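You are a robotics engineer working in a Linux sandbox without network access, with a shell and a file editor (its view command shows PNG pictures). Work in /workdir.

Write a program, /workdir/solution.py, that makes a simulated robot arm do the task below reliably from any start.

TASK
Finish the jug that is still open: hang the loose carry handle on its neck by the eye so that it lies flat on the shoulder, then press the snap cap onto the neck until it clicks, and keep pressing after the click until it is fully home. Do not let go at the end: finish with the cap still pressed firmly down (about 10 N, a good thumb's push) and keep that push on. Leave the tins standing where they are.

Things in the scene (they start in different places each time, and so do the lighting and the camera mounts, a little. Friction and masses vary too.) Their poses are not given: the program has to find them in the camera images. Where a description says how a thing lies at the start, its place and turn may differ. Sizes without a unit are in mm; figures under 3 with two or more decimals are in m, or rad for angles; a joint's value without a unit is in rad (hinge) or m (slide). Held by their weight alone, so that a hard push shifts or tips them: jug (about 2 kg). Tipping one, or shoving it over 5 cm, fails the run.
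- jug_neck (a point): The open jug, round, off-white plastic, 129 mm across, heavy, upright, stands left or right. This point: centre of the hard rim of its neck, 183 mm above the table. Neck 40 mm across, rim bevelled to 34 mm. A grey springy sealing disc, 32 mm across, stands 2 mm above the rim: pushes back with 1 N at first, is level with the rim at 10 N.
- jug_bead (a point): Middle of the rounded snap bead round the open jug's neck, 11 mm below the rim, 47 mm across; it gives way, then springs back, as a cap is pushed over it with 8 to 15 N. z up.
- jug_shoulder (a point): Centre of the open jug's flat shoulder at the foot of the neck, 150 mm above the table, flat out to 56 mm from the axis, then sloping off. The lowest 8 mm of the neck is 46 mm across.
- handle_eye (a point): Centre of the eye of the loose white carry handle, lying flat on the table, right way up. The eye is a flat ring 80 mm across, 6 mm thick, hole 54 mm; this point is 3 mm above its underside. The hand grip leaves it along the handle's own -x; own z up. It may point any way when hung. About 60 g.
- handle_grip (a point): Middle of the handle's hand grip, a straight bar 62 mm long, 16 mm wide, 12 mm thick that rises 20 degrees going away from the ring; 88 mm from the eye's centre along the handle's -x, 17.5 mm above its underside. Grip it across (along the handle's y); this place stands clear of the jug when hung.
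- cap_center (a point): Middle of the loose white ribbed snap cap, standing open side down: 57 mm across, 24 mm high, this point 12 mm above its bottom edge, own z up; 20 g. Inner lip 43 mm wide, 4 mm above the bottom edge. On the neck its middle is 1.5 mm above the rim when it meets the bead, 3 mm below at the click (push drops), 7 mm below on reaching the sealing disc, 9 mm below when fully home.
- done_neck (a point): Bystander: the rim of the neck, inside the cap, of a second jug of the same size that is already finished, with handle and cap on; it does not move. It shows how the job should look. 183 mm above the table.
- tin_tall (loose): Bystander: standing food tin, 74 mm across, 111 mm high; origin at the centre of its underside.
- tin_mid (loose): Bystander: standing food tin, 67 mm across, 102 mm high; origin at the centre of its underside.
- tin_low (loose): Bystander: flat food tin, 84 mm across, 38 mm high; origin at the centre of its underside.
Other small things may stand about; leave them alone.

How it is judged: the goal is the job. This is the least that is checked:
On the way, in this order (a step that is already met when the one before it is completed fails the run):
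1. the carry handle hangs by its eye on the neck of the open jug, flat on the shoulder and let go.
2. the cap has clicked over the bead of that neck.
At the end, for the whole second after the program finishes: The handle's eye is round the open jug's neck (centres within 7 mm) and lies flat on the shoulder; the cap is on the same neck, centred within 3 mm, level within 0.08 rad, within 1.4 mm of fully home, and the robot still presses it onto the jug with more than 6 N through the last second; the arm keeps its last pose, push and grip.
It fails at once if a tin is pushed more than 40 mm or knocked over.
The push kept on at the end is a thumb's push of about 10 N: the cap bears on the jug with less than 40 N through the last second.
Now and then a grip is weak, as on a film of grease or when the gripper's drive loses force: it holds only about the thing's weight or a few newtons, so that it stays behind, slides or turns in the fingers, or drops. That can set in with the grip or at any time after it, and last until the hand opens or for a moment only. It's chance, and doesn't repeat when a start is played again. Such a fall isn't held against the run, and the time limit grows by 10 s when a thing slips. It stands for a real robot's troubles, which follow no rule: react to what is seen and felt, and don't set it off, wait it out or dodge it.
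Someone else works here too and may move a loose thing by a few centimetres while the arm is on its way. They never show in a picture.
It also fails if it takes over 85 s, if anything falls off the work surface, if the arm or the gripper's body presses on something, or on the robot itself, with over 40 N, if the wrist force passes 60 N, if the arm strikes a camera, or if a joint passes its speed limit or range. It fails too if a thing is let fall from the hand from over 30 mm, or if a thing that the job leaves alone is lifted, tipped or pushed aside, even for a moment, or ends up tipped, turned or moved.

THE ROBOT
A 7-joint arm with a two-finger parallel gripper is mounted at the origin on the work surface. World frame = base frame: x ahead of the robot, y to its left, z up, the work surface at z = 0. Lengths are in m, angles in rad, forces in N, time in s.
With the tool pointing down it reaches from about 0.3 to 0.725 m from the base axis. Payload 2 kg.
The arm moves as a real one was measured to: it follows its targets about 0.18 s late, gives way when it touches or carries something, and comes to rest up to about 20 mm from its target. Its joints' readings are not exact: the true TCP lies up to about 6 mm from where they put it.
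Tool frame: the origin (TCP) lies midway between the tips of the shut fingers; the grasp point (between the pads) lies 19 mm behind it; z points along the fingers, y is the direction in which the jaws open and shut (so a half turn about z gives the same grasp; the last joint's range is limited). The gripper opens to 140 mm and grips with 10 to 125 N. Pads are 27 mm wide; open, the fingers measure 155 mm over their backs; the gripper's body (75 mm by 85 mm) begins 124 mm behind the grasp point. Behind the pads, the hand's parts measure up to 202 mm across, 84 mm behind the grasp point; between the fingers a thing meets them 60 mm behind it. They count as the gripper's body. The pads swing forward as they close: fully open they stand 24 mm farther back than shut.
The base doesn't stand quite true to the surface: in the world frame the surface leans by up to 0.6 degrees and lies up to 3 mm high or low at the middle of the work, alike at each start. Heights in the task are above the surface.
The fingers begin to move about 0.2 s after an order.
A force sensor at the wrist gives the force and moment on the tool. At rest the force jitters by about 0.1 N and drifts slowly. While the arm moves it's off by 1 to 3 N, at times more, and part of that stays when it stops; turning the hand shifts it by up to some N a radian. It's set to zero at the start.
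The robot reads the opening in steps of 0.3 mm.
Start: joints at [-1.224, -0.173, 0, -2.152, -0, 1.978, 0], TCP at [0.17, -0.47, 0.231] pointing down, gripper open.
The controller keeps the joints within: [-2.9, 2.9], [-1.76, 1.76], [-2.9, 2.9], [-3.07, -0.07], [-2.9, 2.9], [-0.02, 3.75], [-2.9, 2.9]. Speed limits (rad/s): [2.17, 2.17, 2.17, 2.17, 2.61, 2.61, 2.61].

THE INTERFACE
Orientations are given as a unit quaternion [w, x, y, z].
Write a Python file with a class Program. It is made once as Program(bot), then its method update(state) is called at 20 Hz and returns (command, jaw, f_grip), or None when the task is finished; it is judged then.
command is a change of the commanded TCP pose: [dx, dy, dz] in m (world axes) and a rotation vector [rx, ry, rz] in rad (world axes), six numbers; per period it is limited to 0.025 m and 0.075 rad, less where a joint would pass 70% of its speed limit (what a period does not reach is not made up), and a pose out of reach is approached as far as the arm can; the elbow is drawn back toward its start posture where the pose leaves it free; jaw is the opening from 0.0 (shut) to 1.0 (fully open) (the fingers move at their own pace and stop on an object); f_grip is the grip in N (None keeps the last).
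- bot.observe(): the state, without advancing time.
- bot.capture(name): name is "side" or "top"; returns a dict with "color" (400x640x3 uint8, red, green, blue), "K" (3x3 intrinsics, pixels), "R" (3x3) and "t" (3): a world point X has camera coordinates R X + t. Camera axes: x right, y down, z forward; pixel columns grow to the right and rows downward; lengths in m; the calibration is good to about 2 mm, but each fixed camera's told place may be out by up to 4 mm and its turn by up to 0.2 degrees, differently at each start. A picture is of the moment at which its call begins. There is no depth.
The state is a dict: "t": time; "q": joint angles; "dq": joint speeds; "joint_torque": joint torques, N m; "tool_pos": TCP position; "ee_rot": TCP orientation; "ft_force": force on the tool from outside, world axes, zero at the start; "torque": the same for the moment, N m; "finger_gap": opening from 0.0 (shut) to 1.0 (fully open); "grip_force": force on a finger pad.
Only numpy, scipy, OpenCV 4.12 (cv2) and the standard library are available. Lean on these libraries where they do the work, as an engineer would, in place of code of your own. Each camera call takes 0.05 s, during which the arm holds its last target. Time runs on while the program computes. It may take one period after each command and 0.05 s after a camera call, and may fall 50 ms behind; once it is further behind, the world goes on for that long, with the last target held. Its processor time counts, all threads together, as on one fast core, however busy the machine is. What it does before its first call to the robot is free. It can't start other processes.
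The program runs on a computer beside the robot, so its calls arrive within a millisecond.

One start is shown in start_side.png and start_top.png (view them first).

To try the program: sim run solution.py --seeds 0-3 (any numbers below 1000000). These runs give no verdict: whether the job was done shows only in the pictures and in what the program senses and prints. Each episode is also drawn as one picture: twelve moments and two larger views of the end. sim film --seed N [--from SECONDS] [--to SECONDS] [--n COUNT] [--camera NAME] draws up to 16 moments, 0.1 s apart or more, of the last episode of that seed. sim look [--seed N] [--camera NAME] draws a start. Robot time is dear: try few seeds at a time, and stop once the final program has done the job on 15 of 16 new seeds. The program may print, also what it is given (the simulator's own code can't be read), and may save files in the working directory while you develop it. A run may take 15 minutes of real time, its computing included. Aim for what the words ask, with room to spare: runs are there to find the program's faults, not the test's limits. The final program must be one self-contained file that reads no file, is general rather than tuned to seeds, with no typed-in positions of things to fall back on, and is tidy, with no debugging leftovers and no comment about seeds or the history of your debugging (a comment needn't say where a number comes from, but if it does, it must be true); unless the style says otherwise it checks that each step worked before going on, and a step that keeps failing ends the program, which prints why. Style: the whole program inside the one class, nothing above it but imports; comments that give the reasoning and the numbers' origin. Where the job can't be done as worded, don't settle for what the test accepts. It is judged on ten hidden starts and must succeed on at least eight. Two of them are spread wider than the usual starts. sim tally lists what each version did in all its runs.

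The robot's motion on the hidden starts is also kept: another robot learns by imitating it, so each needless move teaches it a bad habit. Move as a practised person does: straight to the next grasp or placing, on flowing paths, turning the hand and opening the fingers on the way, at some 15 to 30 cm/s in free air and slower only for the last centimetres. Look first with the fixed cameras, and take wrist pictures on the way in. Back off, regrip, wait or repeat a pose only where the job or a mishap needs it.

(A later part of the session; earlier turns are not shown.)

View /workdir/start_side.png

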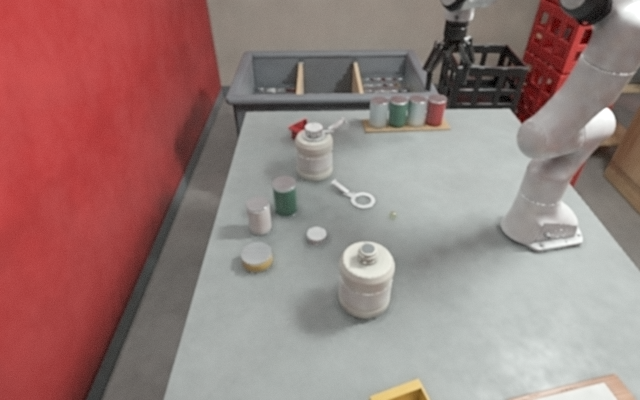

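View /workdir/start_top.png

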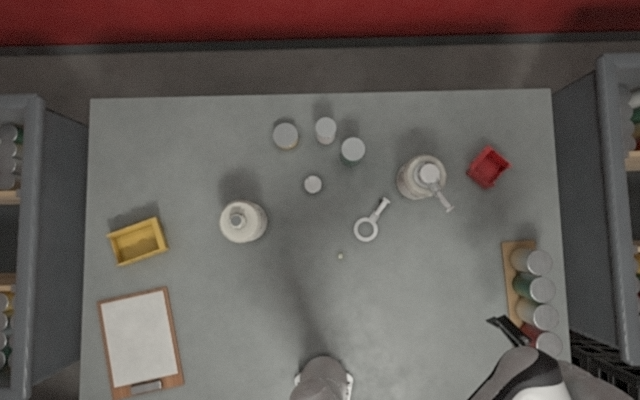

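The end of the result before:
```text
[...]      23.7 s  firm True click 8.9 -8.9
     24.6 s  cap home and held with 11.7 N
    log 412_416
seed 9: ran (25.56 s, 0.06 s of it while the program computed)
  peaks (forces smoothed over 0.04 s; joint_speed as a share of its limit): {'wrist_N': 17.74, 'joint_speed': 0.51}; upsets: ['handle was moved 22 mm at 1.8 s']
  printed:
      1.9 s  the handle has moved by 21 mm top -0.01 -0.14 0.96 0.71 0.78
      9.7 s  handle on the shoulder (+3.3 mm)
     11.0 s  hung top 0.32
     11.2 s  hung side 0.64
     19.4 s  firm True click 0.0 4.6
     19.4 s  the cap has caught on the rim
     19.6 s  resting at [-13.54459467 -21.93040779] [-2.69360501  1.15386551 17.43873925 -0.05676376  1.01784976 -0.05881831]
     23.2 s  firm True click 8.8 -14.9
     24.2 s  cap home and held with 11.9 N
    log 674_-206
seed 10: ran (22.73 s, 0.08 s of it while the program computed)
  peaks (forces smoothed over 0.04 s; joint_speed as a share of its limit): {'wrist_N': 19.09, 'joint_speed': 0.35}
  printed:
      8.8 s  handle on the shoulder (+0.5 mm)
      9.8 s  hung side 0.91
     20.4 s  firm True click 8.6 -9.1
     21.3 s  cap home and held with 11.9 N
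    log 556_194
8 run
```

```bash
cd /workdir; python3 an.py 487_-291 pic 14.2 18.1 a.png M;python3 an.py 487_-291 pic 7 13.1 c.png; python3 an.py 674_-206 pic 13 22 b.png; python3 an.py 674_-206 tr | tail -52;  python3 an.py 674_-206 12.5 20 3; ls pics | tail -8
```

View /workdir/a.png

View /workdir/b.png

View /workdir/c.png

```text
4.41 top 0.00 [-88.2  -0.   -5.5] -0.000 [ 3.1  7.   2.3  5.  22.4  5. ]
4.61 side 0.90 [-85.    2.5  -4.2] -0.009 [ 1.5  2.3  2.1  4.9 15.8  4.9]
4.81 top 0.00 [-85.    2.5  -4.2] -0.009 [ 1.7  2.4  2.4  4.9 18.7  4.9]
5.01 side 0.94 [-84.8   2.4  -3.9] -0.013 [ 1.6  2.4  2.2  4.8 14.8  4.9]
5.21 top 0.00 [-84.8   2.4  -3.9] -0.013 [ 1.8  2.5  2.4  4.8 17.9  4.9]
5.41 side 0.89 [-85.    2.5  -4. ] -0.018 [ 1.9  2.1  2.   4.7 13.4  4.9]
5.61 top 0.00 [-85.    2.5  -4. ] -0.018 [ 2.   2.2  2.3  4.7 16.7  4.9]
5.81 side 0.90 [-84.9   2.1  -4.2] -0.020 [ 2.   1.3  1.7  4.7 13.2  4.8]
6.01 top 0.09 [-84.9   2.1  -4.2] -0.020 [ 2.1  1.4  2.   4.7 16.5  4.8]
6.21 side 0.87 [-84.4   1.5  -4.9] -0.016 [ 1.9  0.5  1.4  4.6 15.4  4.4]
6.41 top 0.16 [-84.4   1.5  -4.9] -0.016 [ 2.   0.9  1.8  4.6 18.3  4.4]
6.61 side 0.83 [-84.1   1.1  -7.1] -0.002 [ 1.6  0.7  1.3  4.6 14.4  4.2]
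6.81 top 0.11 [-84.1   1.1  -7.1] -0.002 [ 1.8  1.   1.7  4.6 17.6  4.2]
7.01 side 0.94 [-83.4   0.9  -8.3] 0.009 [ 1.3  1.2  1.2  4.5 12.6  4.2]
7.21 top 0.13 [-83.4   0.9  -8.3] 0.009 [ 1.5  1.4  1.6  4.5 16.1  4.2]
7.41 side 0.90 [-84.5   0.5  -9.1] 0.012 [ 0.9  1.5  1.1  4.4 12.8  4.2]
7.61 top 0.16 [-84.5   0.5  -9.1] 0.012 [ 1.2  1.6  1.6  4.4 16.2  4.2]
7.81 side 0.91 [-84.6   0.4  -9.9] 0.019 [ 0.8  1.7  1.2  4.3 12.5  4.2]
8.01 top 0.26 [-84.6   0.4  -9.9] 0.019 [ 1.1  1.9  1.6  4.3 16.   4.2]
8.21 side 0.92 [-84.6   0.4 -10. ] 0.020 [ 0.7  1.9  1.3  4.2 11.6  4.2]
8.41 top 0.17 [-84.6   0.4 -10. ] 0.020 [ 1.   2.   1.7  4.2 15.3  4.2]
16.01 side 0.79 [ 0.9  0.4 -6.6] -0.002 [ 0.6  0.3  1.   0.  28.   0. ]
16.21 side 0.81 [ 0.2  0.4 -6.7] -0.003 [ 0.5  0.3  0.7  0.  26.4  0. ]
16.41 side 0.85 [-0.   0.4 -7. ] -0.004 [ 0.5  0.3  0.7  0.  24.6  0. ]
16.61 side 0.86 [ 0.   0.4 -7.3] -0.005 [ 0.5  0.3  0.6  0.  22.7  0. ]
16.81 side 0.81 [-0.1  0.4 -7.2] -0.005 [ 0.5  0.3  0.6  0.  21.8  0. ]
17.01 side 0.76 [ 0.   0.4 -7.2] -0.004 [ 0.5  0.3  0.7  0.  21.   0. ]
17.21 side 0.65 [ 0.1  0.4 -7.1] -0.006 [ 0.5  0.3  0.7  0.  20.7  0. ]
17.41 side 0.79 [ 0.6  0.4 -7.1] -0.008 [ 0.5  0.3  0.7  0.  20.3  0. ]
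17.61 side 0.70 [ 0.5  0.4 -7. ] -0.008 [ 0.5  0.3  0.7  0.  19.9  0. ]
17.81 side 0.76 [ 0.7  0.4 -6.9] -0.010 [ 0.5  0.3  0.7  0.  19.7  0. ]
19.61 side 0.64 [ 0.8  0.4 -6.7] -0.010 [ 0.5  0.3  0.7  0.  19.6  0. ]
19.81 side 0.53 [ 0.8  0.4 -6.8] -0.010 [ 0.5  0.3  0.7  0.  19.5  0. ]
20.01 side 0.79 [ 0.5  0.4 -6.7] -0.010 [ 0.4  0.3  0.7  0.  19.2  0. ]
20.21 side 0.84 [ 0.2  0.4 -6.5] -0.009 [ 0.4  0.3  0.7  0.  18.9  0. ]
20.41 side 0.81 [ 0.3  0.4 -6.5] -0.009 [ 0.5  0.3  0.6  0.  18.6  0. ]
20.61 side 0.63 [ 0.2  0.4 -6.3] -0.008 [ 0.5  0.3  0.7  0.  18.6  0. ]
20.81 side 0.67 [ 0.5  0.4 -6.3] -0.008 [ 0.5  0.3  0.7  0.  18.5  0. ]
21.01 side 0.58 [ 0.4  0.4 -6.3] -0.009 [ 0.5  0.3  0.7  0.  18.5  0. ]
21.21 side 0.72 [ 0.9  0.4 -6.4] -0.011 [ 0.5  0.3  0.7  0.  18.6  0. ]
12.51 k_cap/grasp/travel p [481.3  20.4 104.2] ref-p [ -0.2   2.  -33.2] e [ 1.  -0.7 -4.5] [ 3  8 -1] trim [1.9 0.3 0.8] F [0.5 0.1 0.4] g 90 0
12.71 k_cap/grasp/travel p [479.6  20.9  72.4] ref-p [  1.5   1.7 -17.4] e [1.7 1.2 0.3] [ 5  4 -1] trim [2.  0.4 0.8] F [ 0.8 -0.4 -0.4] g 90 0
12.91 ck_cap/grasp/lower p [479.1  21.8  53.9] ref-p [  2.    0.8 -10.9] e [2.  0.7 2. ] [ 3 -3 -2] trim [2.3 0.5 1.1] F [-0.4  0.1  0.6] g 90 0
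13.11 ck_cap/grasp/lower p [480.4  21.8  45.1] ref-p [  0.7   0.8 -13.7] e [ 0.7  0.8 -2. ] [ 2  1 -2] trim [2.5 0.6 0.9] F [-0.2 -0.1  0.3] g 90 0
13.31 ck_cap/grasp/lower p [480.3  21.2  33.8] ref-p [  0.8   1.4 -11.8] e [ 0.8  1.4 -2. ] [ 2  2 -1] trim [2.6 0.9 0.4] F [ 0.  -0.6 -0.1] g 90 0
13.51 ck_cap/grasp/lower p [480.3  22.3  23.2] ref-p [ 0.8  0.3 -8.4] e [ 0.8  0.3 -0.7] [ 1  0 -1] trim [2.8 1.1 0.1] F [ 0.1  0.1 -0.6] g 90 0
13.66 ck_cap/grasp/lower p [480.6  23.   17.1] ref-p [ 0.5 -0.5 -7.8] e [ 0.5 -0.5 -0.6] [ 0  0 -2] trim [ 3.  1. -0.] F [ 0.2  0.  -0.4] g 90 0
13.81 ck_cap/grasp/lower p [481.1  23.1  11.5] ref-p [-0.1 -0.5 -6.4] e [-0.1 -0.5 -0.5] [ 0  0 -2] trim [ 3.   0.9 -0.2] F [ 0.2  0.  -0.2] g 90 0
13.96 pick_cap/grasp p [481.3  23.    6.5] ref-p [-0.2 -0.4 -2.5] e [-0.2 -0.4  0.1] [-1 -1 -2] trim [ 3.   0.7 -0.2] F [ 0.3 -0.1 -0.4] g 90 0
14.11 pick_cap/grasp p [481.   22.9   3.4] ref-p [ 0.1 -0.4  0.6] e [ 0.1 -0.4  1.3] [-1 -2 -1] trim [2.9 0.6 0. ] F [ 0.1  0.2 -0.4] g 90 0
14.26 pick_cap/grasp p [480.9  22.9   3.2] ref-p [ 0.2 -0.3  0.8] e [ 0.2 -0.3  1. ] [-1 -2 -2] trim [3.  0.5 0.3] F [ 0.  -0.4  0. ] g 68 0
14.41 fit_cap/travel p [483.1  22.7   6.5] ref-p [-2.1 -0.2  4.7] e [-2.1 -0.2 -2.1] [ 1  4 -2] trim [2.7 0.5 0.1] F [ 0.6 -0.1  0.2] g 54 61
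14.56 fit_cap/travel p [482.7  22.6   8. ] ref-p [-1.6 -0.1 27.2] e [-1.6 -0.1  3.6] [ 1  3 -1] trim [2.5 0.5 0.1] F [ 0.9  0.3 -1.5] g 54 61
14.71 fit_cap/travel p [479.3  22.1  21.5] ref-p [ 2.5 -0.4 53.4] e [ 1.8  0.4 10.6] [  1 -11   4] trim [2.5 0.5 0.2] F [ 0.2 -0.6 -2.2] g 54 61
14.86 fit_cap/travel p [481.6  21.3  56.3] ref-p [ 4.  -4.1 66. ] e [ 0.4  0.1 11.1] [  3 -17   4] trim [2.5 0.5 0.2] F [ 0.3 -0.4 -0.1] g 54 61
15.01 fit_cap/travel p [485.9  17.7 106.7] ref-p [  8.1 -10.3  51.7] e [-0.5 -0.2  3. ] [  5 -14   3] trim [2.5 0.5 0.2] F [ 1.6  2.  -0.2] g 54 61
15.16 fit_cap/travel p [491.3   8.4 153. ] ref-p [ 15.7 -16.3  31.3] e [ 1.5  0.5 -6.2] [ 5 -1  0] trim [2.5 0.5 0.2] F [ 0.2 -0.2  1.4] g 54 61
15.31 fit_cap/travel p [498.9  -5.2 182.6] ref-p [ 27. -25.  22.] e [ 5.7  0.  -7. ] [ 3  8 -3] trim [2.5 0.5 0.2] F [ 0.1  0.8 -0.2] g 54 61
15.46 fit_cap/travel p [512.7 -23.9 202.2] ref-p [ 40.7 -38.6  19.3] e [ 9.7 -2.2 -4.2] [ 2 10 -9] trim [2.5 0.5 0.2] F [-1.6  0.2 -1.6] g 54 61
15.61 fit_cap/travel p [535.4 -52.2 219.7] ref-p [ 49.2 -46.9  13.2] e [12.  -3.2 -3.8] [  4  11 -15] trim [2.5 0.5 0.2] F [-1.5  0.9  0.9] g 54 61
15.76 fit_cap/travel p [564.5 -89.1 233.8] ref-p [ 51.4 -46.9   5.9] e [12.4 -1.  -5.1] [  5  12 -13] trim [2.5 0.5 0.2] F [-1.4 -0.4  1.4] g 54 61
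15.91 fit_cap/travel p [ 593.7 -127.   241.3] ref-p [ 48.4 -39.8   0.9] e [13.5  1.3 -4.5] [  6   8 -10] trim [2.5 0.5 0.1] F [-0.5 -1.1 -0.2] g 54 61
16.11 fit_cap/travel p [ 629.3 -167.2  242.3] ref-p [ 32.  -22.2  -1.5] e [11.6  2.  -1.3] [-2  3 -5] trim [2.6 0.5 0.1] F [-0.   0.2 -0.1] g 54 61
16.31 fit_cap/travel p [ 652.2 -189.5  236.2] ref-p [ 19.9 -13.2  -1.9] e [8.7 0.4 3.2] [-5 -3 -2] trim [2.9 0.5 0.2] F [-0.2 -0.1 -0.1] g 54 61
16.51 fit_cap/travel p [ 667.  -201.7  229.7] ref-p [ 7.7 -4.6 -7.3] e [4.  0.2 2.7] [-4 -2  1] trim [3.7 0.5 0.7] F [-0.5 -0.1 -0.2] g 54 61
16.71 fit_cap/lower p [ 672.  -205.3  218.5] ref-p [ 2.6 -1.2 -6.6] e [ 2.1 -0.3  3. ] [-3 -7  1] trim [4.2 0.6 1.2] F [-0.2  0.3 -0.2] g 54 61
16.91 fit_cap/lower p [ 676.2 -206.9  208.7] ref-p [-1.7  0.4 -7.4] e [-1.7  0.5  2.1] [-1 -3  0] trim [4.2 0.6 1.8] F [-0.4  0.1 -0. ] g 54 61
17.11 fit_cap/lower p [ 676.7 -207.5  200.9] ref-p [-2.2  1.  -3.3] e [-2.2  1.   1.1] [0 0 0] trim [3.6 0.8 2.2] F [ 0.3 -0.   0.3] g 54 61
17.31 fit_cap/lower p [ 676.  -207.5  196.9] ref-p [-1.5  1.  -0.3] e [-1.6  1.   1.1] [ 0 -1  1] trim [3.2 1.1 2.5] F [ 0.1 -0.1 -0.1] g 54 61
17.51 fit_cap/lower p [ 675.7 -207.3  196.9] ref-p [-1.   0.9 -2.1] e [-1.2  0.8 -0.2] [ 0 -1  1] trim [2.8 1.3 2.6] F [-0.   0.   0.3] g 54 61
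17.71 fit_cap/lower p [ 675.8 -206.8  195.6] ref-p [-0.9  0.4 -6.9] e [-1.1  0.4 -2.1] [0 1 0] trim [2.5 1.5 2.2] F [ 0.1 -0.2  0.4] g 54 61
17.91 fit_cap/lower p [ 675.6 -206.1  188.8] ref-p [-0.6 -0.3 -5.4] e [-0.7 -0.3 -0.6] [-1  1 -1] trim [2.3 1.5 1.9] F [-0.1  0.2  0. ] g 54 61
18.06 fit_cap/push_until p [ 675.5 -206.1  185.5] ref-p [-0.6 -0.3 -6.1] e [-0.5 -0.3 -1.2] [-1  2  0] trim [2.3 1.4 1.9] F [-1.   0.2  4.9] g 54 61
18.21 fit_cap/push_until p [ 675.7 -206.2  185.4] ref-p [-1.1 -0.1 -9.8] e [-0.8 -0.2 -5. ] [ 0  3 -1] trim [2.3 1.4 1.9] F [-1.4  0.4  5.7] g 54 61
18.36 fit_cap/push_until p [ 675.8 -206.2  185.1] ref-p [ -1.6   0.  -13.2] e [-1.1 -0.1 -8.5] [ 0  3 -1] trim [2.3 1.4 1.9] F [-2.3  0.9  8.2] g 54 61
18.51 fit_cap/push_until p [ 675.8 -206.2  184.9] ref-p [ -2.2   0.3 -16.8] e [ -1.5   0.  -12. ] [ 1  4 -1] trim [2.3 1.4 1.9] F [-2.8  1.  10.1] g 54 61
18.66 fit_cap/push_until p [ 675.8 -206.2  184.7] ref-p [ -2.8   0.5 -20.3] e [ -2.    0.2 -15.6] [ 2  6 -2] trim [2.3 1.4 1.9] F [-2.9  1.1 11.8] g 54 62
18.81 fit_cap/push_until p [ 675.8 -206.2  184.5] ref-p [ -3.4   0.7 -23.9] e [ -2.6   0.4 -19.1] [ 4  9 -3] trim [2.3 1.4 1.9] F [-3.   1.2 13.6] g 54 62
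18.96 fit_cap/push_until p [ 675.8 -206.1  184.3] ref-p [ -4.1   1.  -26.9] e [ -3.2   0.6 -22.7] [ 5 12 -4] trim [2.3 1.4 1.9] F [-3.1  1.3 15.5] g 54 62
19.11 fit_cap/push_until p [ 675.8 -206.1  184.2] ref-p [ -4.7   1.2 -29. ] e [ -3.9   0.9 -25.8] [ 6 16 -4] trim [2.3 1.4 1.9] F [-3.   1.3 16.3] g 54 62
19.26 fit_cap/push_until p [ 675.7 -206.2  184. ] ref-p [ -5.4   1.6 -30.5] e [ -4.5   1.3 -28.1] [ 8 19 -5] trim [2.3 1.4 1.9] F [-2.9  1.2 17.1] g 54 62
19.41 _cap/feel_for_neck p [ 675.7 -206.2  183.9] ref-p [ -5.6   1.7 -30.8] e [ -5.2   1.5 -29.8] [ 9 21 -6] trim [2.3 1.4 1.9] F [-2.7  1.1 17.5] g 54 62
19.56 _cap/feel_for_neck p [ 675.7 -206.2  184. ] ref-p [ -5.6   1.7 -30.8] e [ -5.5   1.6 -30.5] [ 9 23 -6] trim [2.3 1.4 1.9] F [-2.7  1.  17.3] g 54 62
19.76 fit_cap/straight p [ 675.7 -206.2  184.1] ref-p [-1.  -1.4  4.9] e [-0.1 -0.1  0.5] [ 9 24 -6] trim [2.2 1.4 2. ] F [-2.2  0.7 15.7] g 54 62
19.96 fit_cap/straight p [ 671.2 -206.1  189.7] ref-p [ 1.8 -3.8  7.8] e [ 3.3 -1.7  0.1] [ 1  3 -4] trim [2.6 1.1 2.1] F [-0.8  0.2  0.2] g 54 61
film_29_3.png
film_29_4.png
film_29_5.png
film_29_6.png
film_29_7.png
film_29_8.png
film_29_9.png
look_1.png
```

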